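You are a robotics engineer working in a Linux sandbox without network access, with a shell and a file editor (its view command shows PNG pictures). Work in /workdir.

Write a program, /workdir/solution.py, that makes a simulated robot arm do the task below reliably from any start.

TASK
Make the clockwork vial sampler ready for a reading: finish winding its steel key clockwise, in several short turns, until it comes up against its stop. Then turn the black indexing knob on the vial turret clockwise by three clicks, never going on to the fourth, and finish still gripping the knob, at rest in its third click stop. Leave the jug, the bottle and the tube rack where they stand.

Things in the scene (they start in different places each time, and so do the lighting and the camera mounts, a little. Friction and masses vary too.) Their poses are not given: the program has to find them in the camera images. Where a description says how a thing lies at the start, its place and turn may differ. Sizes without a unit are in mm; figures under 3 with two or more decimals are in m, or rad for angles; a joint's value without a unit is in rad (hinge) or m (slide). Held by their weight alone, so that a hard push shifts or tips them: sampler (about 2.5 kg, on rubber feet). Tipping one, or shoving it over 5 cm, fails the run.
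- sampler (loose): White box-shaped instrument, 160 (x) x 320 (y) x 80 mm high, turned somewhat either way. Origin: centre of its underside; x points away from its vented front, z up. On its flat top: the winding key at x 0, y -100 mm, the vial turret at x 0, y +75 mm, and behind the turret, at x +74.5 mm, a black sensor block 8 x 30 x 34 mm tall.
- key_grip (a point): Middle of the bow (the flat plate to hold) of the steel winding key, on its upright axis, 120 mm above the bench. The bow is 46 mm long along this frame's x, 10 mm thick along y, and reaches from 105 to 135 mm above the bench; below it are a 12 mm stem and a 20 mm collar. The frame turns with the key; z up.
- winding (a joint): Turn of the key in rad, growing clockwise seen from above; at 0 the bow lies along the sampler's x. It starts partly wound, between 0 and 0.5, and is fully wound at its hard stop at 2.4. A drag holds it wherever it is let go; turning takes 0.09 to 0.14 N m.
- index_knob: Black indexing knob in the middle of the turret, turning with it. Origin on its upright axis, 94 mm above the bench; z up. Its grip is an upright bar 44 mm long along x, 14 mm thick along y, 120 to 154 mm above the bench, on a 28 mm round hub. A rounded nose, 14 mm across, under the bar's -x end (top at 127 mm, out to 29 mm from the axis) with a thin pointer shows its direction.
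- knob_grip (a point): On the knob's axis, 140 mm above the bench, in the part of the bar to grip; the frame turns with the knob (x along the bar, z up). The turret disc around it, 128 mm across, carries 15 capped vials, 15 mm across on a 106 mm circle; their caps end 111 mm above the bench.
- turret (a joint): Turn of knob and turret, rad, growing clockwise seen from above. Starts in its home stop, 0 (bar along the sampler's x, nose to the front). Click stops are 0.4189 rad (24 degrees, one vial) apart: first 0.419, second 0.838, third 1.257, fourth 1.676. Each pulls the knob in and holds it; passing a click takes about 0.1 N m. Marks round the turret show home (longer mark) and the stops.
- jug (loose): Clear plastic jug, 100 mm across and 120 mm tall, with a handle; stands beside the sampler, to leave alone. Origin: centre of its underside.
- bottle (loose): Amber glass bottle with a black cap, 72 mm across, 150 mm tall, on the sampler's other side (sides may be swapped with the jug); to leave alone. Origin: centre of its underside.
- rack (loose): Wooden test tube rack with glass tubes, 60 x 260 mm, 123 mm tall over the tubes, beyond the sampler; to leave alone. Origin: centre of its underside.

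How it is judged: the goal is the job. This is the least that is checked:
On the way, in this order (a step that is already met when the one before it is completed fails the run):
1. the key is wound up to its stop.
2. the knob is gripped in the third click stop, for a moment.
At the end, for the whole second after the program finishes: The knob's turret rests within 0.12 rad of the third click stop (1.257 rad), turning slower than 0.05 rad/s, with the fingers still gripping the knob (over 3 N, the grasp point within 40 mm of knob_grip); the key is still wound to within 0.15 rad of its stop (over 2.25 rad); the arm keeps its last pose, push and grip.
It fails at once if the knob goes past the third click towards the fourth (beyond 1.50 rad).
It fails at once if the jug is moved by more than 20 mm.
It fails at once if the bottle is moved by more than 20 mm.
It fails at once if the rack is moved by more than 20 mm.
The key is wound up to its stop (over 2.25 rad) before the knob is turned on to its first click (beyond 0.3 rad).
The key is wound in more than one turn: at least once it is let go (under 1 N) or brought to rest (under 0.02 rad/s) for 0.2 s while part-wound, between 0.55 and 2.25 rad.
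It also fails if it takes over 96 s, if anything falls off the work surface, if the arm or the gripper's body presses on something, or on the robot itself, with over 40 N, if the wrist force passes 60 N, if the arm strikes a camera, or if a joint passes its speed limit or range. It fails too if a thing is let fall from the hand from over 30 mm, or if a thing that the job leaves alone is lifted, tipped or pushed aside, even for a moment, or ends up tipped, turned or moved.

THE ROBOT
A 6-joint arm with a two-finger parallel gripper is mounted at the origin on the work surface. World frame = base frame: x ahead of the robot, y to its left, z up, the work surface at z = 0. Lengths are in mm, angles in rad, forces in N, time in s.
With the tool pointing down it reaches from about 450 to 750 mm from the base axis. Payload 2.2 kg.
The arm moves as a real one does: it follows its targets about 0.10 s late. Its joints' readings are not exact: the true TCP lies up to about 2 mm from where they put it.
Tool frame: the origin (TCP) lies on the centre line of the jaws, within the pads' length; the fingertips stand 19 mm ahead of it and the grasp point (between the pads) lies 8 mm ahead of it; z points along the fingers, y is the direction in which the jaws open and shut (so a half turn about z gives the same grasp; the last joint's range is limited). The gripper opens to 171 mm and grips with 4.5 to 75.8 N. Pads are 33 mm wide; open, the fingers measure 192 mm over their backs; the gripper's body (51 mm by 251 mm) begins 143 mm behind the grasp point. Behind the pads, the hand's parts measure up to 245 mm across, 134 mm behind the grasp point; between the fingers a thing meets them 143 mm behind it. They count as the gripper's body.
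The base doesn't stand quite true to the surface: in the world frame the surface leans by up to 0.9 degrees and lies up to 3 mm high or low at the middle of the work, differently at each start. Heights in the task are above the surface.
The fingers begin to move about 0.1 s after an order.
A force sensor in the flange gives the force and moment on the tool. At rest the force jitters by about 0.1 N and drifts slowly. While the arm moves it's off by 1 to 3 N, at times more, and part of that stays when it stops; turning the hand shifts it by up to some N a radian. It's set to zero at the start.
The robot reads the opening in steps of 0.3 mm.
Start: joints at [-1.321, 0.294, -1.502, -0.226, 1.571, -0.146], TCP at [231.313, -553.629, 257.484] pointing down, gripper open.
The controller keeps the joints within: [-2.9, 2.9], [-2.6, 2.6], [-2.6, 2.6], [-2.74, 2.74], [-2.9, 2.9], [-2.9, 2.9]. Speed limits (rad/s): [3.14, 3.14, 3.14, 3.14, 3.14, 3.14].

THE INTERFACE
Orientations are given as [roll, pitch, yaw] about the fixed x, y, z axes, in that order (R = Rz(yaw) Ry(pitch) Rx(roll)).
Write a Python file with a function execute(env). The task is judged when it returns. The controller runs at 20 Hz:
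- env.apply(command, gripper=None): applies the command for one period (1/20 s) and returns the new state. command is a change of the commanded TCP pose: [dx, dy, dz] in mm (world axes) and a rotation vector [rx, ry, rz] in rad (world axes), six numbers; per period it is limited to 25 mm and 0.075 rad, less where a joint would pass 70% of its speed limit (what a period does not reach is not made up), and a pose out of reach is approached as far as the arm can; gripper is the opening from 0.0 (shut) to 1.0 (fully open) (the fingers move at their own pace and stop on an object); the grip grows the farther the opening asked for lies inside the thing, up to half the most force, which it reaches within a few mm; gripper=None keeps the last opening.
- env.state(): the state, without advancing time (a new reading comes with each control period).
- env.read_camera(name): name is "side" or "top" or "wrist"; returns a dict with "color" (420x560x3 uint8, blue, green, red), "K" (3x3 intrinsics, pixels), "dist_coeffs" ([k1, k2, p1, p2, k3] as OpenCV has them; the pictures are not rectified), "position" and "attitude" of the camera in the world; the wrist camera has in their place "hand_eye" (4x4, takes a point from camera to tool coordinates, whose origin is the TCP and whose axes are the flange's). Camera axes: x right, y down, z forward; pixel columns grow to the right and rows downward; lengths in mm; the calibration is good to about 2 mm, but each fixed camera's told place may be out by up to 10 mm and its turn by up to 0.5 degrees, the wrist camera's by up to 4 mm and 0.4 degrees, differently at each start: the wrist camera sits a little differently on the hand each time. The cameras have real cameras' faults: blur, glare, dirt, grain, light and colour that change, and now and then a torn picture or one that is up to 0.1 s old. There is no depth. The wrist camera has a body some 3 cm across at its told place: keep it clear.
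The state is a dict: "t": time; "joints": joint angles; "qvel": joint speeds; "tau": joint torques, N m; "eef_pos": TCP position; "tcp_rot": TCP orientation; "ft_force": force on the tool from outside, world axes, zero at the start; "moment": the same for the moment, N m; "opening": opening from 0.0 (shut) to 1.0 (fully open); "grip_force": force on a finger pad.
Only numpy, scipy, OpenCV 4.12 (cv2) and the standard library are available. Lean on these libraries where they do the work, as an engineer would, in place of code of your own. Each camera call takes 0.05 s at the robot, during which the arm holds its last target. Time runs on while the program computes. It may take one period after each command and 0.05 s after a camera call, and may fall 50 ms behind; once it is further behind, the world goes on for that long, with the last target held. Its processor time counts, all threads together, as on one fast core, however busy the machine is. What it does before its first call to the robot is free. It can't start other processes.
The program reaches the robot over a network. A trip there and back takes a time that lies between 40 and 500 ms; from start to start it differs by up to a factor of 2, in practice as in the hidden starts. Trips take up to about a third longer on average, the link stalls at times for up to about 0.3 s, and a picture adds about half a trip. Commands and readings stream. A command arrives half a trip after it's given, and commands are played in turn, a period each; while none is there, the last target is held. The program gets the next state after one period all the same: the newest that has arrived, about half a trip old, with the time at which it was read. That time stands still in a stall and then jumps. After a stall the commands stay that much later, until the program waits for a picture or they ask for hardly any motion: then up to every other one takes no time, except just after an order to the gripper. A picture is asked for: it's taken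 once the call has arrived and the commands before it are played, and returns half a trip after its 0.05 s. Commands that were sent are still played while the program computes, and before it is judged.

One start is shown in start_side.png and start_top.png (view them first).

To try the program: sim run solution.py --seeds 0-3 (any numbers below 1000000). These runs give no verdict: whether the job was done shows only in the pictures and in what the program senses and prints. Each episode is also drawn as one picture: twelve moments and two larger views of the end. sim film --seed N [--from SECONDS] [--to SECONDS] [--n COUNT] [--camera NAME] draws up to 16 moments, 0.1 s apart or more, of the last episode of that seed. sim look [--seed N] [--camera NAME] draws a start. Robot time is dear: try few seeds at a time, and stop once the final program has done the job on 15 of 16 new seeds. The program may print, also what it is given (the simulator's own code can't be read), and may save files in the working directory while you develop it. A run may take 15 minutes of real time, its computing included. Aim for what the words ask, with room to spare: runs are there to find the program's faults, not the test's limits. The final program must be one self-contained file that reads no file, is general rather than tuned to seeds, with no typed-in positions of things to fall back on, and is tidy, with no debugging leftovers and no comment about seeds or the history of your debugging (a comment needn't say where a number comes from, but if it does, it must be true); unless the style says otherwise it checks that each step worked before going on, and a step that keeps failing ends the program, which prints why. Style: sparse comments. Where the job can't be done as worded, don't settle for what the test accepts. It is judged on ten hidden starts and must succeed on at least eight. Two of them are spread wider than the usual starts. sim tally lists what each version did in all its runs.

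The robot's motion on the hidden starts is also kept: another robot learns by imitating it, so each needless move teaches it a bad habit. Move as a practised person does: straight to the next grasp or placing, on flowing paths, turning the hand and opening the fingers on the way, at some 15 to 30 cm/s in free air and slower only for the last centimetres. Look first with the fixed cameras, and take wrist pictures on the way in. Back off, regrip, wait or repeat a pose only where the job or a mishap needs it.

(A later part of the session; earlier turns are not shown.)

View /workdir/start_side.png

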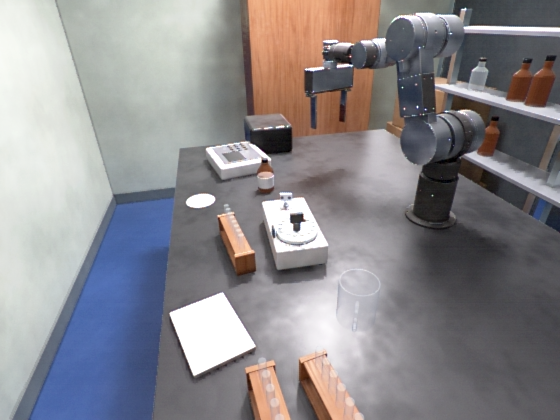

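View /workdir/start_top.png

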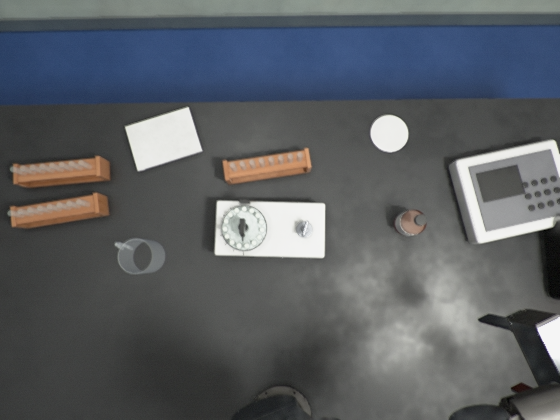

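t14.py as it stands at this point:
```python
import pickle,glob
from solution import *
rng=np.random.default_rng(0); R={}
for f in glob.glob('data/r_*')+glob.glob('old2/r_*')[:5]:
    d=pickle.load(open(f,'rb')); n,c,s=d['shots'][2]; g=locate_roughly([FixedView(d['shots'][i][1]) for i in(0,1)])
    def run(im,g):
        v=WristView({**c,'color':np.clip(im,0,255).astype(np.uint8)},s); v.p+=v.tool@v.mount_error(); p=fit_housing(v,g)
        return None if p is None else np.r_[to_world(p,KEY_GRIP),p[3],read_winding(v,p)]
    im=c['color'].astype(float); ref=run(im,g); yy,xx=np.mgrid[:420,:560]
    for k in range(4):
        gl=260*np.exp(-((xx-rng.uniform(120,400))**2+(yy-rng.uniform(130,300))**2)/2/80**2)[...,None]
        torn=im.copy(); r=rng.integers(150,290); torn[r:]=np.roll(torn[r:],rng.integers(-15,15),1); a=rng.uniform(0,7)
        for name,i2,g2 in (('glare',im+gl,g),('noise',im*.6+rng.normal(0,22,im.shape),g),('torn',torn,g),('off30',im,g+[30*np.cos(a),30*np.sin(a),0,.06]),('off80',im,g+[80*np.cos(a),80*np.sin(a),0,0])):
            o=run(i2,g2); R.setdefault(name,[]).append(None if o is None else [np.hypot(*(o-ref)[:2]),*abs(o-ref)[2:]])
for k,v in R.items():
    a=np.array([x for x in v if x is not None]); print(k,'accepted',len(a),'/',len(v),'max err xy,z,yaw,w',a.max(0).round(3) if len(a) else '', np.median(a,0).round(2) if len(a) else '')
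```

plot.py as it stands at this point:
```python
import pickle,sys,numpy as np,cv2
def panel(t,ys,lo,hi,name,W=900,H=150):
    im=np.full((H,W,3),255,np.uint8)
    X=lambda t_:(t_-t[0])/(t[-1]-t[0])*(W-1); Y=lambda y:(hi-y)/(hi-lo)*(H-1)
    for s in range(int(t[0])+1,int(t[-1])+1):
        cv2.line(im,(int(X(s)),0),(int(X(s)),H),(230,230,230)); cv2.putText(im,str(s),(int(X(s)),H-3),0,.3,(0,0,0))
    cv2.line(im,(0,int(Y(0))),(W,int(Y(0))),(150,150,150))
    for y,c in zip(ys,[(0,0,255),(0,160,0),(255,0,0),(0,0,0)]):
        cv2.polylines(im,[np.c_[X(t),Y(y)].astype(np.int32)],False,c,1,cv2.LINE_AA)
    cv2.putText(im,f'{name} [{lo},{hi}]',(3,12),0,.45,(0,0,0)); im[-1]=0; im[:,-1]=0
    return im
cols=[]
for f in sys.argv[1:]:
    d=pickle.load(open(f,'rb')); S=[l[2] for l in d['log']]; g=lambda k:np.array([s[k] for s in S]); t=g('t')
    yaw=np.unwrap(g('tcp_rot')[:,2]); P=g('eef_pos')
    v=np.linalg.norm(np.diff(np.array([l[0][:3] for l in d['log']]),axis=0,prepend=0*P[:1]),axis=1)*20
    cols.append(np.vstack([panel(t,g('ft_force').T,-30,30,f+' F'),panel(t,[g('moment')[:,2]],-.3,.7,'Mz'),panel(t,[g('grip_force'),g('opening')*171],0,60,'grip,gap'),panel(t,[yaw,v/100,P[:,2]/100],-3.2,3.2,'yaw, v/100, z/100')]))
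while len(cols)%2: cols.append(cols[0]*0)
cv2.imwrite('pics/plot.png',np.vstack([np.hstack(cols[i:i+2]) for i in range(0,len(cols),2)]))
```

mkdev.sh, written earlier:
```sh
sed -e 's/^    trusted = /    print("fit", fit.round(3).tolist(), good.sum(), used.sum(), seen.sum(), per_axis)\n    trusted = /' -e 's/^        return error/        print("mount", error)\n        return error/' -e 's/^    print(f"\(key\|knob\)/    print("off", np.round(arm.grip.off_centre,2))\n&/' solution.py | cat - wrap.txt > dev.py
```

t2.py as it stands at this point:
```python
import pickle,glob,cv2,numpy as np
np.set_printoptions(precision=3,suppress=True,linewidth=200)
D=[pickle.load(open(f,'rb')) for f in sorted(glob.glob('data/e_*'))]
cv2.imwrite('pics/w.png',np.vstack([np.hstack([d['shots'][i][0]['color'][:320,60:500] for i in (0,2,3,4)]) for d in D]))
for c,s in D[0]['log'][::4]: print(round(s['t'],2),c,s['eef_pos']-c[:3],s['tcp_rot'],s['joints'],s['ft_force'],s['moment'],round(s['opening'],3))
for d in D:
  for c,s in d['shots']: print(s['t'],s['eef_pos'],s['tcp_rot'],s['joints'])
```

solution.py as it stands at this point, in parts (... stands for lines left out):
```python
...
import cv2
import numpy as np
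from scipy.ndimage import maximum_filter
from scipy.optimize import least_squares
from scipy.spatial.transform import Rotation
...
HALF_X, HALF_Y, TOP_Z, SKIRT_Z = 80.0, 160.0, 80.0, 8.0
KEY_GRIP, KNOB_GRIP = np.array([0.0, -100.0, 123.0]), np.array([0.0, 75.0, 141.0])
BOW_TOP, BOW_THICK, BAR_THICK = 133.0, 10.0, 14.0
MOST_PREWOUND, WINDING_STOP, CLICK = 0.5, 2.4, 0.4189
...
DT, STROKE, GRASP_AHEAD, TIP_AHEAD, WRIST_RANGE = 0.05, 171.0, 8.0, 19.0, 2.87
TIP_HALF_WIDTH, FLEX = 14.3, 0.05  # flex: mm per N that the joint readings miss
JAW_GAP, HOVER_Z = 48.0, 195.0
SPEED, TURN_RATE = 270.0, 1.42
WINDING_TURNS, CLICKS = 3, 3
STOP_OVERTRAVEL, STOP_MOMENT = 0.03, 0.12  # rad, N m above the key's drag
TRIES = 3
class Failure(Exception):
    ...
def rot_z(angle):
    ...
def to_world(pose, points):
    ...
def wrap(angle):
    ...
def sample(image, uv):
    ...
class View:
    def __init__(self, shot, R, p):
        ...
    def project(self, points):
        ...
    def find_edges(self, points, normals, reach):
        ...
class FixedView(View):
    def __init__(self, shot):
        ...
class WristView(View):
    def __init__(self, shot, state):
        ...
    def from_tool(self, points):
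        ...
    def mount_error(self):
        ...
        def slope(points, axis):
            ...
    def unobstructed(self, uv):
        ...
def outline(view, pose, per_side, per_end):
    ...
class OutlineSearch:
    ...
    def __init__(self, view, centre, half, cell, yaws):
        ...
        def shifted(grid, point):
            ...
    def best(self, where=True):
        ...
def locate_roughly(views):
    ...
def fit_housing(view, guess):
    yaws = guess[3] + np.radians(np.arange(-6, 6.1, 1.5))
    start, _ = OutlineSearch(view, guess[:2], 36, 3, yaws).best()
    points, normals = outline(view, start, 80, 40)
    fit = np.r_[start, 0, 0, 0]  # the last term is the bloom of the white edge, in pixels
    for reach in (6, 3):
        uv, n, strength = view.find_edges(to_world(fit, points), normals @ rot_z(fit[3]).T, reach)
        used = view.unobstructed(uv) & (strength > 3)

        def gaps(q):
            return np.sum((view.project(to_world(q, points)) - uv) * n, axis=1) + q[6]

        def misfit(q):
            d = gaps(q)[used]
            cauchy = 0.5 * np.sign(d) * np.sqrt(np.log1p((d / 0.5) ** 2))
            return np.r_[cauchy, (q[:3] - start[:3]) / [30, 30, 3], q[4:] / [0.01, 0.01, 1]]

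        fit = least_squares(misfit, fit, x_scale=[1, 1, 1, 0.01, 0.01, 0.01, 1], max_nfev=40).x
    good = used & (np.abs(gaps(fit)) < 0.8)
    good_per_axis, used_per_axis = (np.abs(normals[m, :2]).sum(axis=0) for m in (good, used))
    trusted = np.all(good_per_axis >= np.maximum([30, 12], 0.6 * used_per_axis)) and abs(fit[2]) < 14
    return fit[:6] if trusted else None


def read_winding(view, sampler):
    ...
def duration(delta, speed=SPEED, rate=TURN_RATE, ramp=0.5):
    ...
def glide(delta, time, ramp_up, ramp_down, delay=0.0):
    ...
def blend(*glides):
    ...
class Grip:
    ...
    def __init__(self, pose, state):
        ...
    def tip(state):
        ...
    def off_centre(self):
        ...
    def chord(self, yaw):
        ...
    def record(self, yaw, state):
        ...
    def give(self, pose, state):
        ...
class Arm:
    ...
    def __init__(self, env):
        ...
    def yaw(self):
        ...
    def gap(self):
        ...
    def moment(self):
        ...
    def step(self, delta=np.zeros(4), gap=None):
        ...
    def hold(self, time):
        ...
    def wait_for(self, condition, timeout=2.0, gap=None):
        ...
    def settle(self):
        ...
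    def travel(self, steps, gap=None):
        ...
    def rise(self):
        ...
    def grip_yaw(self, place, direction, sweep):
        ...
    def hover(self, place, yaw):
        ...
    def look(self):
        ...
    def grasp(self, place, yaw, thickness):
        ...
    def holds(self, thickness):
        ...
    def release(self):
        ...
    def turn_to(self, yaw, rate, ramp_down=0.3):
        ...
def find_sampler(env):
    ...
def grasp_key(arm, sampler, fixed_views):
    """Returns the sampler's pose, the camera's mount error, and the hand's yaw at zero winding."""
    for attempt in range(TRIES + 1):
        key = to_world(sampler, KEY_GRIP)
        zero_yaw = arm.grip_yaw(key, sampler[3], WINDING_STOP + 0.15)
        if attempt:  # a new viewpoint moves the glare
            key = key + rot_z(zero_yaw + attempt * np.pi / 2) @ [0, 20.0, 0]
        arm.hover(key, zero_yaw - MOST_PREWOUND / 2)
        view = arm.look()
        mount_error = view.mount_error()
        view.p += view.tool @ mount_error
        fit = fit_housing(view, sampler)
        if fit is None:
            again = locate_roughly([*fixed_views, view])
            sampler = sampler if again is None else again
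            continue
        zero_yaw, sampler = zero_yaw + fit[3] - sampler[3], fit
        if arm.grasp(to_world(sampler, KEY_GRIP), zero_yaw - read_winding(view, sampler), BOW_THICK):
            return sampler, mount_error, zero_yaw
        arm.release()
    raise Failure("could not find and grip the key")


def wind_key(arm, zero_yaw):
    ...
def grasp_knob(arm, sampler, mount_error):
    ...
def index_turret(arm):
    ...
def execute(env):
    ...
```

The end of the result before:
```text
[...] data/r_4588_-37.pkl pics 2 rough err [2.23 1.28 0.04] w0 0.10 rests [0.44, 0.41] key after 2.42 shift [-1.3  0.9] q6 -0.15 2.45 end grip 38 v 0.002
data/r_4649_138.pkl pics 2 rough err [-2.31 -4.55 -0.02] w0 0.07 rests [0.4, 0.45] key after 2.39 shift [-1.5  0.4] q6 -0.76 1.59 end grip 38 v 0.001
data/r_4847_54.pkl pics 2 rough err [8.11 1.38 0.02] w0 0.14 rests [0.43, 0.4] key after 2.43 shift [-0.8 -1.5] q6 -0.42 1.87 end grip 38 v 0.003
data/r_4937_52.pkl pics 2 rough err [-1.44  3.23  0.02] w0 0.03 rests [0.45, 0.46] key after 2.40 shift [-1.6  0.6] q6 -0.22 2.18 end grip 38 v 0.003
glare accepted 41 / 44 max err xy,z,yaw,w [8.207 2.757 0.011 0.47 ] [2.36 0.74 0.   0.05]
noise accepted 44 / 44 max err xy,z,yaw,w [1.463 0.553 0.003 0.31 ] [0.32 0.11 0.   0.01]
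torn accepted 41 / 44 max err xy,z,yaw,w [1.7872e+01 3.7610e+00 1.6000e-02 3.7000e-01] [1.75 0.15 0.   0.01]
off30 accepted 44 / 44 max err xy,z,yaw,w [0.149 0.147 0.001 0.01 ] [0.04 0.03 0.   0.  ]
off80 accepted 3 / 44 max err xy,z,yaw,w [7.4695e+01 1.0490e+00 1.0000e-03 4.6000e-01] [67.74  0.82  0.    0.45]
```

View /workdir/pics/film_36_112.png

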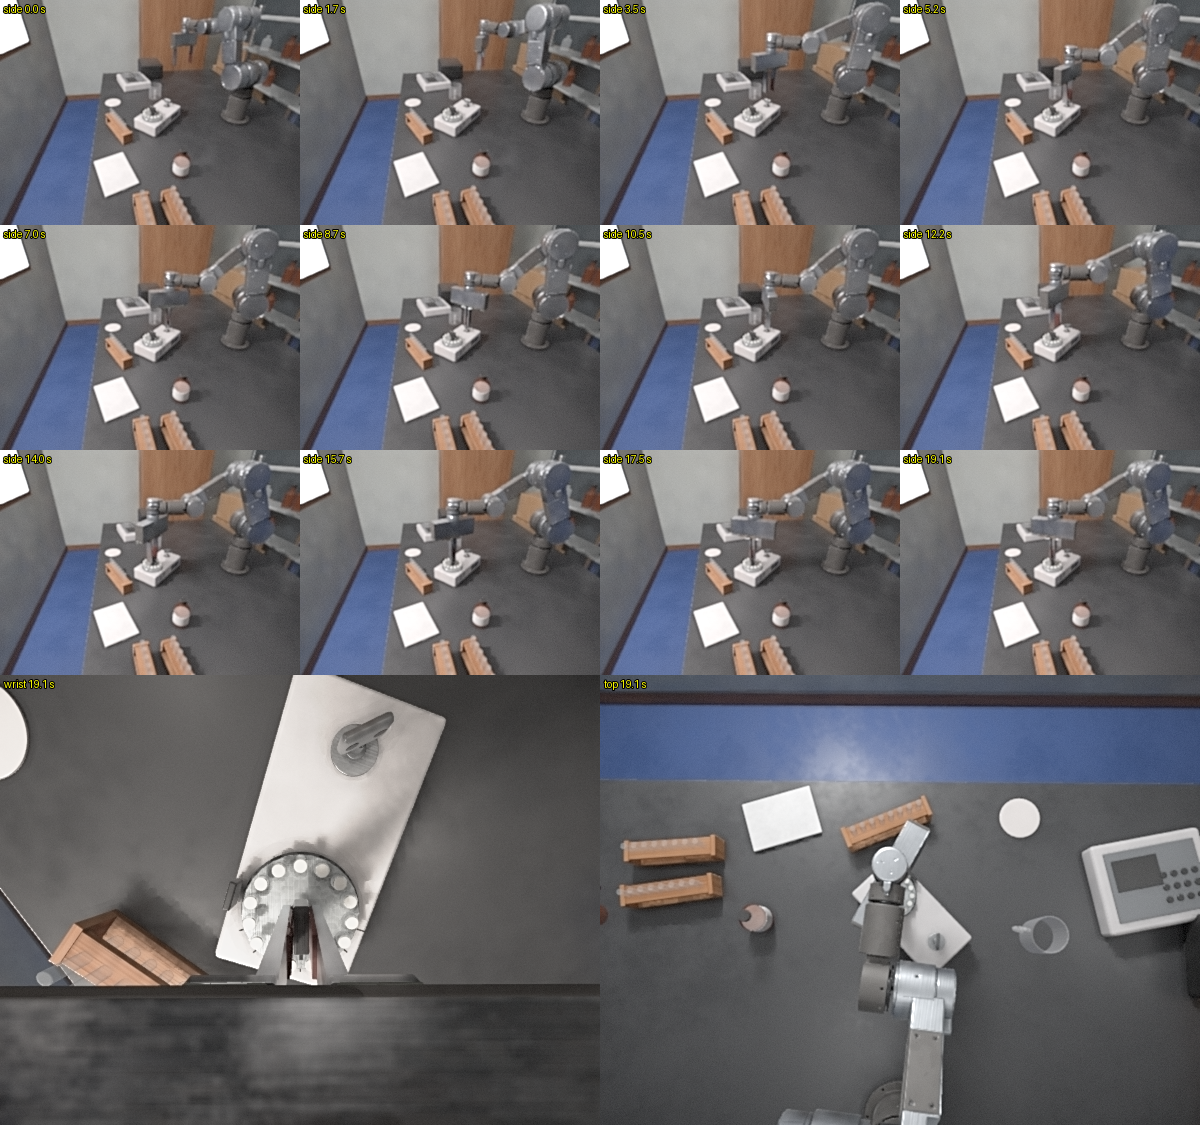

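```bash
cd /workdir; cat > t15.py <<'E'
import pickle,glob
from solution import *
ims=[]
for f in glob.glob('data/r_*')+glob.glob('old2/r_*'):
    d=pickle.load(open(f,'rb')); n,c,s=d['shots'][2]; g=locate_roughly([FixedView(d['shots'][i][1]) for i in(0,1)])
    v=WristView(c,s); v.p+=v.tool@v.mount_error(); p=fit_housing(v,g); w=read_winding(v,p)
    ctr=to_world(p,np.array([0,-100,133.])); P=v.project(to_world([*ctr,p[3]-w],np.array([[-23,-5,0],[23,-5,0],[23,5,0],[-23,5,0.]])))
    o=v.project(ctr).astype(int)-35; im=cv2.resize(c['color'][o[1]:o[1]+70,o[0]:o[0]+70],None,fx=5,fy=5,interpolation=cv2.INTER_CUBIC)
    cv2.polylines(im,[((P-o+.5)*5).astype(np.int32)],True,(0,0,255),1); cv2.putText(im,'%.2f'%w,(5,20),0,.6,(255,0,0)); ims.append(im)
ims=ims[:12]
cv2.imwrite('pics/w.png',np.vstack([np.hstack(ims[i:i+4]) for i in range(0,12,4)]))
E
python3 t15.py
cat > probe3.py <<'E'
import pickle,os
def execute(env):
    pickle.dump([env.read_camera('wrist')['color'] for _ in range(50)],open(f'data/tear{os.getpid()}.pkl','wb'))
E
sim run probe3.py --seeds 3 >/dev/null; cat > t16.py <<'E'
import pickle,glob,numpy as np,cv2
for f in glob.glob('data/tear*'):
    I=np.array(pickle.load(open(f,'rb'))); G=np.array([cv2.GaussianBlur(i.mean(2),(0,0),1.5) for i in I]); G/=G.mean((1,2),keepdims=True); m=np.median(G,0); e=(abs(G-m)>.12).sum((1,2)); print(e)
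    o=np.argsort(-e)[:2]; cv2.imwrite('pics/tear.png',np.vstack([np.hstack(I[o]),np.hstack([np.dstack([np.clip(128+400*(G[k]-m),0,255)]*3) for k in o])]).astype(np.uint8))
E
python3 t16.py
```

View /workdir/pics/w.png

View /workdir/pics/tear.png

```text
[0 0 0 0 0 0 0 0 0 0 0 0 0 0 0 0 0 0 0 0 0 0 0 0 0 0 0 0 0 0 0 0 0 0 0 0 0
 0 0 0 0 0 0 0 0 0 0 0 0 0]
```

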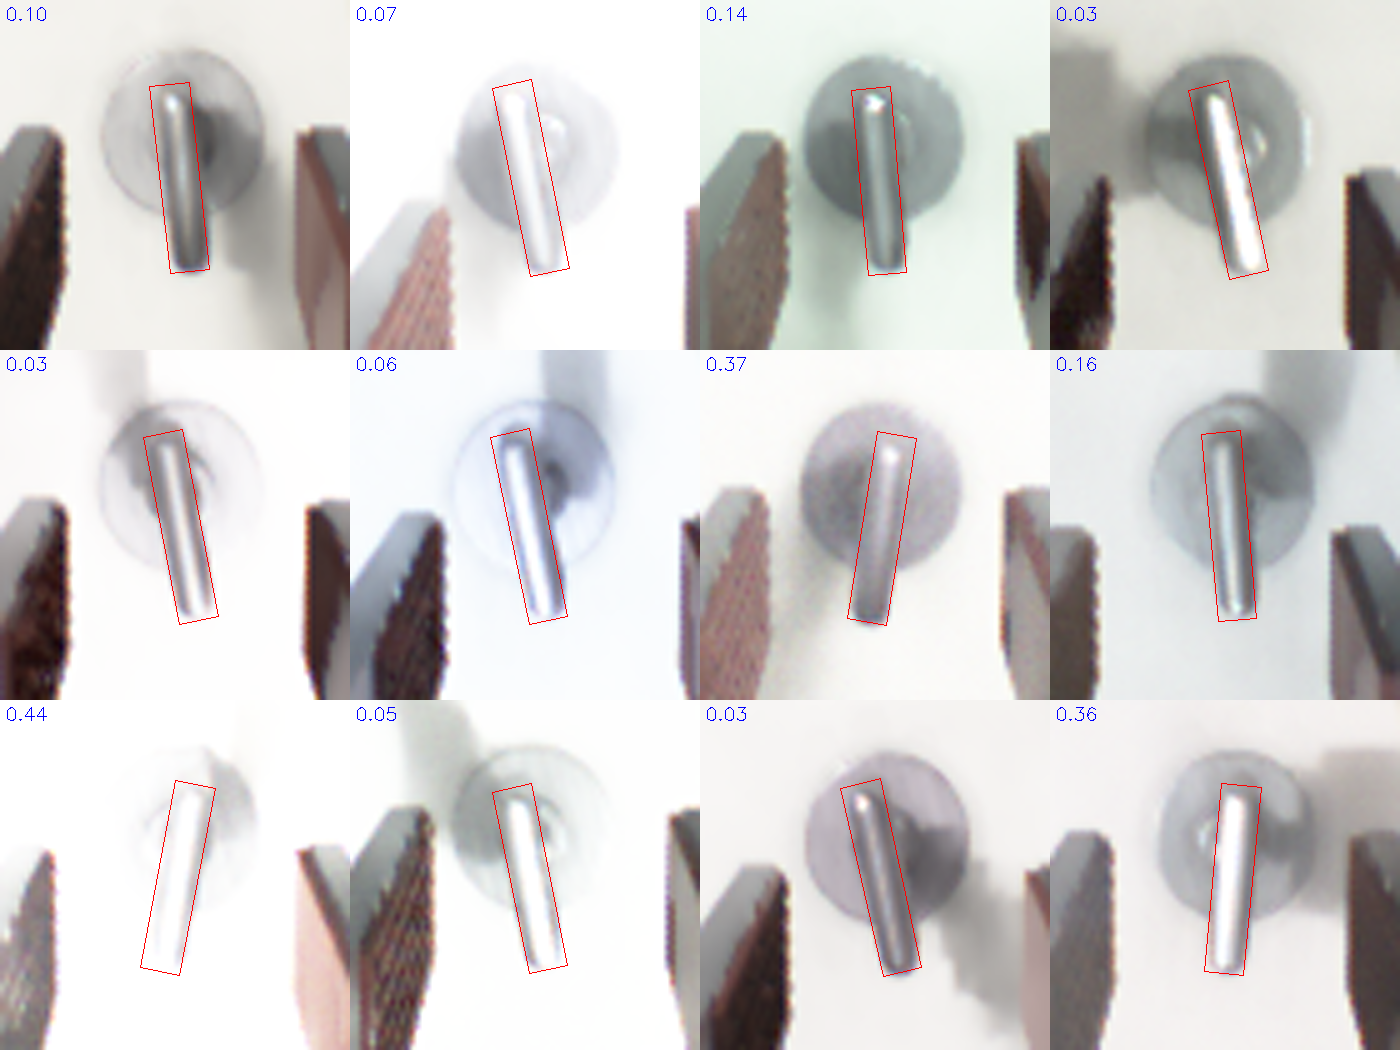

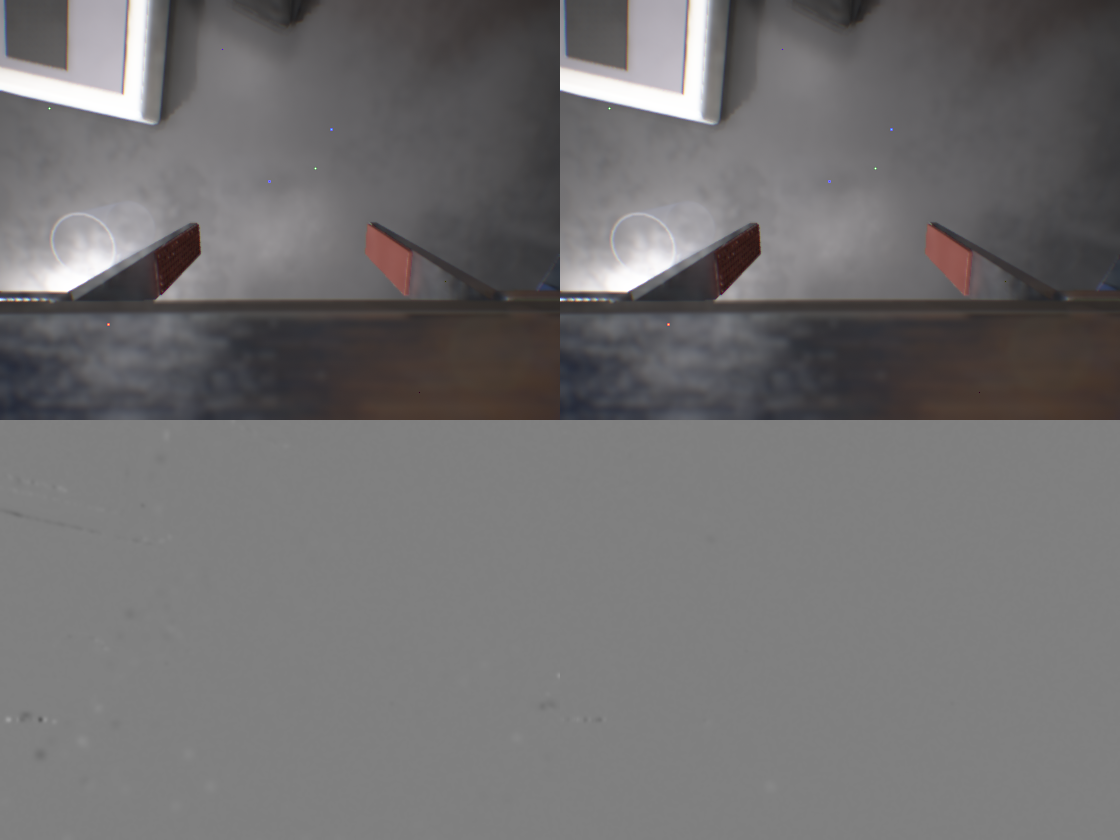

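```bash
cd /workdir; sed -i 's/guess\[:2\], 36, 3, yaws/guess[:2], 90, 3, yaws/; s/@ \[0, 20.0, 0\]/@ [0, 30.0, 0]/' solution.py; python3 t14.py; sh mkdev.sh
cat dev.py - > fault.py <<'E'

_fit, _holds, n = fit_housing, Arm.holds, [0, 0]
def fit_housing(v, g):
    n[0] += 1
    return None if n[0] in (1, 4) else _fit(v, g)
def holds(self, t):
    n[1] += 1
    return False if n[1] in (1, 6) else _holds(self, t)
Arm.holds = holds
E
mv data/r_* old2/; sim run fault.py --seeds 4 | tee out.txt; python3 plot.py $(grep -o 'data/r_.*pkl' out.txt); mv data/r_* old/; cat solution.py
```

View /workdir/pics/plot.png

```text
glare accepted 41 / 44 max err xy,z,yaw,w [9.6037e+01 3.2730e+00 6.0000e-02 4.7000e-01] [2.7  0.74 0.   0.05]
noise accepted 44 / 44 max err xy,z,yaw,w [1.463 0.553 0.003 0.31 ] [0.32 0.11 0.   0.01]
torn accepted 41 / 44 max err xy,z,yaw,w [1.7872e+01 3.7610e+00 1.6000e-02 3.7000e-01] [1.75 0.15 0.   0.01]
off30 accepted 44 / 44 max err xy,z,yaw,w [0.149 0.147 0.001 0.01 ] [0.04 0.03 0.   0.  ]
off80 accepted 44 / 44 max err xy,z,yaw,w [0.422 0.222 0.002 0.01 ] [0.05 0.03 0.   0.  ]
seed 4: ran (32.34 s, 0.37 s of it while the program computed)
  peaks (forces smoothed over 0.04 s; joint_speed as a share of its limit): {'wrist_N': 6.94, 'joint_speed': 0.39}
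  printed:
    mount [-2.   -1.75  0.  ]
    mount [-1.   -1.75  0.  ]
    fit [613.297, 108.957, -0.714, 0.054, -0.001, 0.008, -0.395] [90. 71.] [92. 74.]
    mount [-1. -1.  0.]
    fit [613.839, 108.355, -0.818, 0.054, -0.002, 0.004, -0.183] [82. 41.] [85. 44.]
    off (-0.1-0.16j)
    key against its stop: hand at 2.43 rad, 0.28 N m over the drag
    fit [613.5, 108.257, -1.926, 0.051, -0.001, 0.009, -0.21] [115.  71.] [121.  71.]
    off (0.34-0.28j)
    knob held in click stop 3: turned 1.255 rad, stop felt at 1.263 rad, clicks of 0.08 N m
    data/r_4559_-23.pkl
seed 4 drawn, picture: /workdir/pics/film_38_4.png
1 run
"""Wind the sampler's key up to its stop, then turn the turret knob on by three clicks."""
import cv2
import numpy as np
from scipy.ndimage import maximum_filter
from scipy.optimize import least_squares
from scipy.spatial.transform import Rotation

cv2.setNumThreads(1)

# Sampler, in its own frame (mm, rad).
HALF_X, HALF_Y, TOP_Z, SKIRT_Z = 80.0, 160.0, 80.0, 8.0
KEY_GRIP, KNOB_GRIP = np.array([0.0, -100.0, 123.0]), np.array([0.0, 75.0, 141.0])
BOW_TOP, BOW_THICK, BAR_THICK = 133.0, 10.0, 14.0
MOST_PREWOUND, WINDING_STOP, CLICK = 0.5, 2.4, 0.4189

# Robot (mm, rad, s).
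DT, STROKE, GRASP_AHEAD, TIP_AHEAD, WRIST_RANGE = 0.05, 171.0, 8.0, 19.0, 2.87
TIP_HALF_WIDTH, FLEX = 14.3, 0.05  # flex: mm per N that the joint readings miss
JAW_GAP, HOVER_Z = 48.0, 195.0
SPEED, TURN_RATE = 270.0, 1.42

WINDING_TURNS, CLICKS = 3, 3
STOP_OVERTRAVEL, STOP_MOMENT = 0.03, 0.12  # rad, N m above the key's drag
TRIES = 3


class Failure(Exception):
    pass


def rot_z(angle):
    c, s = np.cos(angle), np.sin(angle)
    return np.array([[c, -s, 0], [s, c, 0], [0, 0, 1.0]])


def to_world(pose, points):
    """pose is [x, y, z, yaw] or [x, y, z, yaw, lean about x, lean about y]."""
    lean = Rotation.from_rotvec([*pose[4:6], 0]).as_matrix() if len(pose) > 4 else np.eye(3)
    return points @ (rot_z(pose[3]) @ lean).T + pose[:3]


def wrap(angle):
    return (angle + np.pi) % (2 * np.pi) - np.pi


def sample(image, uv):
    uv = np.ascontiguousarray(uv, np.float32)
    return cv2.remap(image, uv, None, cv2.INTER_LINEAR, borderMode=cv2.BORDER_REPLICATE)


class View:
    def __init__(self, shot, R, p):
        self.K, self.R, self.p = np.array(shot["K"], float), R, p
        color = cv2.undistort(shot["color"], self.K, np.array(shot["dist_coeffs"], float))
        self.grey = cv2.GaussianBlur(cv2.cvtColor(color, cv2.COLOR_BGR2GRAY).astype(np.float32), (0, 0), 0.7)
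        self.white = cv2.GaussianBlur(color.min(axis=2).astype(np.float32), (0, 0), 1.0)

    def project(self, points):
        c = (points - self.p) @ self.R
        return c[..., :2] / c[..., 2:] * self.K.diagonal()[:2] + self.K[:2, 2]

    def find_edges(self, points, normals, reach):
        """Strongest bright-to-dark step along each level normal: pixel, pixel normal, strength."""
        uv = self.project(points)
        n = (self.project(points + np.cross([0, 0, 1.0], normals)) - uv)[:, ::-1] * [1, -1]
        n *= np.sign(np.sum(n * (self.project(points + normals) - uv), axis=1, keepdims=True))
        n /= np.linalg.norm(n, axis=1, keepdims=True)
        s = np.arange(-reach, reach + 0.01, 0.25)
        drop = -np.gradient(sample(self.grey, uv[:, None] + s[:, None] * n[:, None]), 0.25, axis=1)
        drop = cv2.GaussianBlur(drop, (0, 1), 2.5)
        best = drop.argmax(axis=1)
        strength = np.where((best > 0) & (best < len(s) - 1), drop.max(axis=1), 0)
        return uv + s[best, None] * n, n, strength


class FixedView(View):
    def __init__(self, shot):
        R = Rotation.from_euler("xyz", shot["attitude"]).as_matrix()
        super().__init__(shot, R, np.array(shot["position"], float))


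class WristView(View):
    def __init__(self, shot, state):
        self.tool = Rotation.from_euler("xyz", state["tcp_rot"]).as_matrix()
        self.tcp, self.half_gap = np.array(state["eef_pos"]), state["opening"] * STROKE / 2
        eye = np.array(shot["hand_eye"], float)
        super().__init__(shot, self.tool @ eye[:3, :3], self.from_tool(eye[:3, 3]))

    def from_tool(self, points):
        return np.asarray(points) @ self.tool.T + self.tcp

    def mount_error(self):
        """Error of the camera's place (tool frame), from where the fingertips show against the white top."""
        shifts = np.arange(-7, 7.01, 0.25)

        def slope(points, axis):
            lines = self.from_tool(np.array(points)[:, None] + shifts[:, None] * np.eye(3)[axis])
            return np.gradient(sample(self.white, self.project(lines)).mean(axis=0), shifts)

        error = np.zeros(3)
        pads = [-side * slope([[x, side * self.half_gap, TIP_AHEAD] for x in np.linspace(-12, 3, 12)], 1)
                for side in (1, -1)]
        both = np.sqrt(np.prod([maximum_filter(p, 5) + p for p in np.maximum(pads, 0)], axis=0)) / 2
        if both.max() > 3:
            error[1] = -shifts[both.argmax()]
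        ends = slope([[TIP_HALF_WIDTH, side * (self.half_gap + y) - error[1], TIP_AHEAD]
                      for side in (1, -1) for y in range(2, 7)], 0)
        if ends.max() > 4 and abs(shifts[ends.argmax()]) < 6:
            error[0] = -shifts[ends.argmax()]
        return error

    def unobstructed(self, uv):
        free = np.zeros(self.grey.shape, np.uint8)
        body_row = int(self.project(self.from_tool([28.0, 0, -135]))[1])
        free[3:body_row, 3:-3] = 1
        for side in (1, -1):
            finger = [[x, side * (self.half_gap + y), z] for x in (-18, 18) for y in (-4, 14) for z in (22, -135)]
            cv2.fillConvexPoly(free, cv2.convexHull(self.project(self.from_tool(finger)).astype(np.int32)), 0)
        return sample(free, uv[None])[0] > 0


def outline(view, pose, per_side, per_end):
    """Silhouette points of the housing as the view sees it, and their outward normals (sampler frame)."""
    eye = (view.p - pose[:3]) @ rot_z(pose[3])
    points, normals = [], []
    for nx, ny in ((1, 0), (-1, 0), (0, 1), (0, -1)):
        reach, half, count = (HALF_X, HALF_Y, per_side) if nx else (HALF_Y, HALF_X, per_end)
        z = SKIRT_Z if eye[0] * nx + eye[1] * ny > reach else TOP_Z
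        for s in np.linspace(12 - half, half - 12, count):
            points.append([nx * reach - ny * s, ny * reach + nx * s, z])
            normals.append([nx, ny, 0.0])
    return np.array(points), np.array(normals)


class OutlineSearch:
    """Scores the housing's outline and its black knob on a grid of yaws and places round a centre."""

    def __init__(self, view, centre, half, cell, yaws):
        pad, n = int(np.hypot(HALF_X, HALF_Y) / cell) + 2, int(half / cell)
        ticks = np.arange(-n - pad, n + pad + 1) * cell
        gx, gy = np.meshgrid(centre[0] + ticks, centre[1] + ticks, indexing="ij")
        slopes = {}
        for z in (TOP_Z, SKIRT_Z):
            plan = sample(view.white, view.project(np.dstack([gx, gy, np.full_like(gx, z)])))
            dx, dy = np.gradient(cv2.GaussianBlur(plan, (0, 0), 0.8))
            norm = np.hypot(dx, dy) + 6
            slopes[z] = dx / norm, dy / norm
        plan = sample(view.grey, view.project(np.dstack([gx, gy, np.full_like(gx, KNOB_GRIP[2])])))
        dark = cv2.GaussianBlur(plan, (0, 0), 30 / cell) - cv2.GaussianBlur(plan, (0, 0), 6 / cell)
        dark /= np.abs(dark) + 20

        def shifted(grid, point):
            i, j = np.rint(point[:2] / cell).astype(int) + pad
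            return grid[i:i + 2 * n + 1, j:j + 2 * n + 1]

        self.centre, self.ticks, self.yaws = centre, ticks[pad:-pad], yaws
        self.scores = np.zeros((len(yaws), 2 * n + 1, 2 * n + 1), np.float32)
        for score, yaw in zip(self.scores, yaws):
            R = rot_z(yaw)
            points, normals = outline(view, np.array([*centre, 0, yaw]), 12, 12)
            for p, m in zip(points @ R.T, (normals @ R.T).tolist()):
                dx, dy = slopes[p[2]]
                score -= m[0] * shifted(dx, p) + m[1] * shifted(dy, p)
            score *= 0.8 / len(points)
            score += 0.25 * shifted(dark, R @ KNOB_GRIP)

    def best(self, where=True):
        k, i, j = np.unravel_index(np.where(where, self.scores, -1).argmax(), self.scores.shape)
        pose = np.array([self.centre[0] + self.ticks[i], self.centre[1] + self.ticks[j], 0, self.yaws[k]])
        return pose, self.scores[k, i, j]


def locate_roughly(views):
    """Search the arm's reach in the fixed views, which may disagree by their calibration errors."""
    searches = [OutlineSearch(v, (550.0, 0.0), 330, 6, np.radians(np.arange(-81, 82, 3))) for v in views]
    slack = (3, 7, 7)
    joint = sum(maximum_filter(s.scores, slack) + 0.1 * s.scores for s in searches)
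    near = maximum_filter(joint == joint.max(), slack)
    poses, scores = zip(*(s.best(near) for s in searches))
    if max(scores) < 0.45:
        return None
    return np.average(poses, axis=0, weights=np.maximum(scores, 0.01) ** 3)


def fit_housing(view, guess):
    yaws = guess[3] + np.radians(np.arange(-6, 6.1, 1.5))
    start, _ = OutlineSearch(view, guess[:2], 90, 3, yaws).best()
    points, normals = outline(view, start, 80, 40)
    fit = np.r_[start, 0, 0, 0]  # the last term is the bloom of the white edge, in pixels
    for reach in (6, 3):
        uv, n, strength = view.find_edges(to_world(fit, points), normals @ rot_z(fit[3]).T, reach)
        used = view.unobstructed(uv) & (strength > 3)

        def gaps(q):
            return np.sum((view.project(to_world(q, points)) - uv) * n, axis=1) + q[6]

        def misfit(q):
            d = gaps(q)[used]
            cauchy = 0.5 * np.sign(d) * np.sqrt(np.log1p((d / 0.5) ** 2))
            return np.r_[cauchy, (q[:3] - start[:3]) / [30, 30, 3], q[4:] / [0.01, 0.01, 1]]

        fit = least_squares(misfit, fit, x_scale=[1, 1, 1, 0.01, 0.01, 0.01, 1], max_nfev=40).x
    good = used & (np.abs(gaps(fit)) < 0.8)
    good_per_axis, used_per_axis = (np.abs(normals[m, :2]).sum(axis=0) for m in (good, used))
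    trusted = np.all(good_per_axis >= np.maximum([30, 12], 0.6 * used_per_axis)) and abs(fit[2]) < 14
    return fit[:6] if trusted else None


def read_winding(view, sampler):
    """The winding at which a strip laid over the bow shows the sharpest lengthwise edges."""
    centre = to_world(sampler, np.array([*KEY_GRIP[:2], BOW_TOP]))
    along, across = np.meshgrid(np.arange(-19, 19.1), np.arange(-8, 8.1, 0.5), indexing="ij")
    strip = np.dstack([along, across, 0 * along])
    windings = np.arange(-0.06, MOST_PREWOUND + 0.07, 0.01)
    sharpness = []
    for winding in windings:
        slope = np.diff(sample(view.grey, view.project(to_world([*centre, sampler[3] - winding], strip))), axis=1)
        slope /= np.sqrt(np.abs(slope) + 1)
        sharpness.append(np.sum(slope.mean(axis=0) ** 2))
    return float(np.clip(windings[np.argmax(sharpness)], 0, MOST_PREWOUND))


def duration(delta, speed=SPEED, rate=TURN_RATE, ramp=0.5):
    return max(np.linalg.norm(delta[:3]) / speed, abs(delta[3]) / rate, ramp) + ramp


def glide(delta, time, ramp_up, ramp_down, delay=0.0):
    """Steps, one a period, that cover delta at a steady speed between two smooth ramps."""
    t = (np.arange(int(np.ceil(time / DT))) + 0.5) * DT
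    speed = np.sin(np.minimum(np.minimum(t / ramp_up, t[::-1] / ramp_down), 1) * np.pi / 2) ** 2
    return np.outer(np.r_[np.zeros(round(delay / DT)), speed / speed.sum()], delta)


def blend(*glides):
    steps = np.zeros((max(map(len, glides)), 4))
    for part in glides:
        steps[:len(part)] += part
    return steps


class Grip:
    """A hold on an axle. An off-centre grip makes the hand circle the axle; this learns by how much.

    Level positions are complex numbers."""

    def __init__(self, pose, state):
        self.yaw = pose[3]
        jaw_axis = 1j * np.exp(1j * self.yaw)
        commanded = complex(*pose[:2])
        self.start = commanded + jaw_axis * ((complex(*state["eef_pos"][:2]) - commanded) / jaw_axis).real
        self.first = self.tip(state)
        self.fit_sum, self.fit_weight = 0j, 0.1
        self.felt = []

    @staticmethod
    def tip(state):
        return complex(*(state["eef_pos"] + FLEX * state["ft_force"])[:2])

    @property
    def off_centre(self):
        return self.fit_sum / self.fit_weight

    def chord(self, yaw):
        return np.exp(1j * yaw) - np.exp(1j * self.yaw)

    def record(self, yaw, state):
        self.fit_sum += np.conj(self.chord(yaw)) * (self.tip(state) - self.first)
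        self.fit_weight += abs(self.chord(yaw)) ** 2
        self.felt.append((yaw, state["moment"][2]))

    def give(self, pose, state):
        """The small shift that follows the circle and eases any vertical push."""
        shift = self.start + self.chord(pose[3]) * self.off_centre - complex(*pose[:2])
        return np.clip([shift.real, shift.imag, 0.05 * DT * state["ft_force"][2], 0], -0.3, 0.3)


class Arm:
    """Keeps the commanded pose [x, y, z, yaw] of the downward tool."""

    def __init__(self, env):
        self.env, self.state = env, env.state()
        (x, y, z), yaw = self.state["eef_pos"], self.state["tcp_rot"][2]
        self.pose = np.array([x, y, z, yaw])
        base_angle = self.state["joints"][0]
        self.side_offset = y * np.cos(base_angle) - x * np.sin(base_angle)
        self.grip = None

    @property
    def yaw(self):
        return self.pose[3] + wrap(self.state["tcp_rot"][2] - self.pose[3])

    @property
    def gap(self):
        return self.state["opening"] * STROKE

    @property
    def moment(self):
        return self.state["moment"][2]

    def step(self, delta=np.zeros(4), gap=None):
        if self.grip:
            self.grip.record(self.yaw, self.state)
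            delta = delta + self.grip.give(self.pose + delta, self.state)
        self.pose = self.pose + delta
        self.state = self.env.apply([*delta[:3], 0.0, 0.0, delta[3]], None if gap is None else gap / STROKE)

    def hold(self, time):
        for _ in range(round(time / DT)):
            self.step()

    def wait_for(self, condition, timeout=2.0, gap=None):
        for _ in range(round(timeout / DT)):
            self.step(gap=gap)
            if condition():
                return True
        return False

    def settle(self):
        self.wait_for(lambda: abs(self.yaw - self.pose[3]) < 0.01 and abs(self.state["qvel"][5]) < 0.025, 1.5)

    def travel(self, steps, gap=None):
        force = self.state["ft_force"]
        for delta in steps:
            self.step(delta, gap)
            force = 0.9 * force + 0.1 * self.state["ft_force"]
            if np.linalg.norm(self.state["ft_force"] - force) > 18:
                self.rise()
                raise Failure("the hand ran into something")

    def rise(self):
        for delta in glide([0, 0, max(HOVER_Z - self.pose[2], 20), 0], 0.8, 0.2, 0.4):
            self.step(delta)

    def grip_yaw(self, place, direction, sweep):
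        """The nearest yaw along direction from which the last joint can still turn through sweep."""
        base_angle = np.arctan2(place[1], place[0]) - np.arcsin(self.side_offset / np.hypot(*place[:2]))
        yaws = [direction + k * np.pi for k in range(-2, 3)]
        yaws = [y for y in yaws if -WRIST_RANGE < base_angle - y < WRIST_RANGE - sweep]
        if not yaws:
            raise Failure("the wrist has no room for the turn")
        return min(yaws, key=lambda y: abs(y - self.pose[3]))

    def hover(self, place, yaw):
        """Go to above place; from a grip, rise first and bend the path over once the fingers are clear."""
        delta = np.array([*place[:2], HOVER_Z, yaw]) - self.pose
        if delta[2] < 20:
            steps = glide(delta, duration(delta) + 0.1, 0.5, 0.7)
        else:
            level = delta * [1, 1, 0, 1]
            steps = blend(glide(delta - level, 0.8, 0.25, 0.5), glide(level, duration(level, ramp=0.4), 0.35, 0.45, 0.3))
        self.travel(steps, JAW_GAP)

    def look(self):
        self.hold(0.2)
        shot = self.env.read_camera("wrist")
        self.state = self.env.state()
        self.pose = np.array([*self.state["eef_pos"], self.yaw])
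        return WristView(shot, self.state)

    def grasp(self, place, yaw, thickness):
        """Line up in the first part of the descent, slow down for the last, and close."""
        delta = np.array([*place[:2], place[2] + GRASP_AHEAD, yaw]) - self.pose
        level = delta * [1, 1, 0, 1]
        time = duration(level, speed=120, ramp=0.25)
        self.travel(blend(glide(level, time, 0.25, 0.25), glide(delta - level, 1.0, 0.3, 0.65, time - 0.5)))
        self.wait_for(lambda: self.state["grip_force"] > 20, gap=0.0)
        self.step()
        self.grip = Grip(self.pose, self.state)
        return self.holds(thickness)

    def holds(self, thickness):
        return self.state["grip_force"] > 15 and abs(self.gap - thickness) < 3.5

    def release(self):
        self.grip = None
        if not self.wait_for(lambda: self.state["grip_force"] < 1, gap=JAW_GAP):
            raise Failure("the fingers did not open")

    def turn_to(self, yaw, rate, ramp_down=0.3):
        """False if the turn is blocked."""
        turn = yaw - self.pose[3]
        moment = self.moment
        for delta in glide([0, 0, 0, turn], max(abs(turn) / rate, 0.2) + (0.3 + ramp_down) / 2, 0.3, ramp_down):
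            self.step(delta)
            if self.moment - moment > 0.6:
                return False
        return True


def find_sampler(env):
    for _ in range(TRIES):
        views = [FixedView(env.read_camera(name)) for name in ("top", "side")]
        sampler = locate_roughly(views)
        if sampler is not None:
            return sampler, views
    raise Failure("the fixed cameras do not show the sampler")


def grasp_key(arm, sampler, fixed_views):
    """Returns the sampler's pose, the camera's mount error, and the hand's yaw at zero winding."""
    for attempt in range(TRIES + 1):
        key = to_world(sampler, KEY_GRIP)
        zero_yaw = arm.grip_yaw(key, sampler[3], WINDING_STOP + 0.15)
        if attempt:  # a new viewpoint moves the glare
            key = key + rot_z(zero_yaw + attempt * np.pi / 2) @ [0, 30.0, 0]
        arm.hover(key, zero_yaw - MOST_PREWOUND / 2)
        view = arm.look()
        mount_error = view.mount_error()
        view.p += view.tool @ mount_error
        fit = fit_housing(view, sampler)
        if fit is None:
            again = locate_roughly([*fixed_views, view])
            sampler = sampler if again is None else again
            continue
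        zero_yaw, sampler = zero_yaw + fit[3] - sampler[3], fit
        if arm.grasp(to_world(sampler, KEY_GRIP), zero_yaw - read_winding(view, sampler), BOW_THICK):
            return sampler, mount_error, zero_yaw
        arm.release()
    raise Failure("could not find and grip the key")


def wind_key(arm, zero_yaw):
    stop_yaw = zero_yaw - WINDING_STOP
    for yaw in np.linspace(arm.pose[3], stop_yaw, WINDING_TURNS + 1)[1:-1]:
        if not arm.turn_to(yaw, 1.2) or not arm.holds(BOW_THICK):
            raise Failure("the key jammed or slipped before its stop")
        arm.hold(0.55)
    for nudge in range(1, 6):
        arm.turn_to(stop_yaw - nudge * STOP_OVERTRAVEL, 1.2, 0.7 if nudge == 1 else 0.3)
        arm.settle()
        yaws, moments = np.transpose(arm.grip.felt)
        drag = np.median(moments[np.argsort(np.abs(yaws - stop_yaw - 0.15))[:7]])
        if arm.moment - drag > STOP_MOMENT:
            break
    else:
        raise Failure("the key's stop was not felt")
    winding = zero_yaw - arm.yaw
    if winding < WINDING_STOP - 0.1 or not arm.holds(BOW_THICK):
        raise Failure(f"the key jammed or slipped at {winding:.2f} rad")
    print(f"key against its stop: hand at {winding:.2f} rad, {arm.moment - drag:.2f} N m over the drag")
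    arm.release()


def grasp_knob(arm, sampler, mount_error):
    for _ in range(TRIES):
        knob = to_world(sampler, KNOB_GRIP)
        yaw = arm.grip_yaw(knob, sampler[3], CLICKS * CLICK + 0.15)
        arm.hover(knob, yaw)
        view = arm.look()
        view.p += view.tool @ mount_error
        fit = fit_housing(view, sampler)
        if fit is not None:
            yaw, sampler = yaw + fit[3] - sampler[3], fit
        if arm.grasp(to_world(sampler, KNOB_GRIP), yaw, BAR_THICK):
            return
        arm.release()
    raise Failure("could not grip the knob")


def index_turret(arm):
    home_yaw = arm.pose[3]
    free = arm.turn_to(home_yaw - CLICKS * CLICK, 0.7, 0.5)
    arm.settle()
    if not free or not arm.holds(BAR_THICK):
        raise Failure("the knob jammed or slipped")

    # The clicks show as one wave of the moment per stop; its phase tells where the stops lie.
    yaws, moments = np.transpose(arm.grip.felt)
    phase = 2 * np.pi * (home_yaw - yaws) / CLICK
    terms = np.c_[np.sin(phase), np.cos(phase), phase, np.ones_like(phase)]
    moving = (phase > 0.4) & (phase < 2 * np.pi * CLICKS - 0.4)
    a, b = np.linalg.lstsq(terms[moving], moments[moving], rcond=None)[0][:2]
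    if np.hypot(a, b) < 0.025:
        raise Failure("the knob's clicks were not felt")
    short = np.arctan2(-b, a) * CLICK / (2 * np.pi)
    if abs(short) > 0.13:
        raise Failure("the click stops are not where the cameras put them")
    if abs(short) > 0.04:
        arm.turn_to(arm.pose[3] - short, 0.3)
        arm.settle()
    print(f"knob held in click stop {CLICKS}: turned {home_yaw - arm.yaw:.3f} rad, "
          f"stop felt at {CLICKS * CLICK + short:.3f} rad, clicks of {np.hypot(a, b):.2f} N m")


def execute(env):
    arm = Arm(env)
    try:
        sampler, mount_error, zero_yaw = grasp_key(arm, *find_sampler(env))
        wind_key(arm, zero_yaw)
        grasp_knob(arm, sampler, mount_error)
        index_turret(arm)
    except Failure as failure:
        print("stopped:", failure)
```

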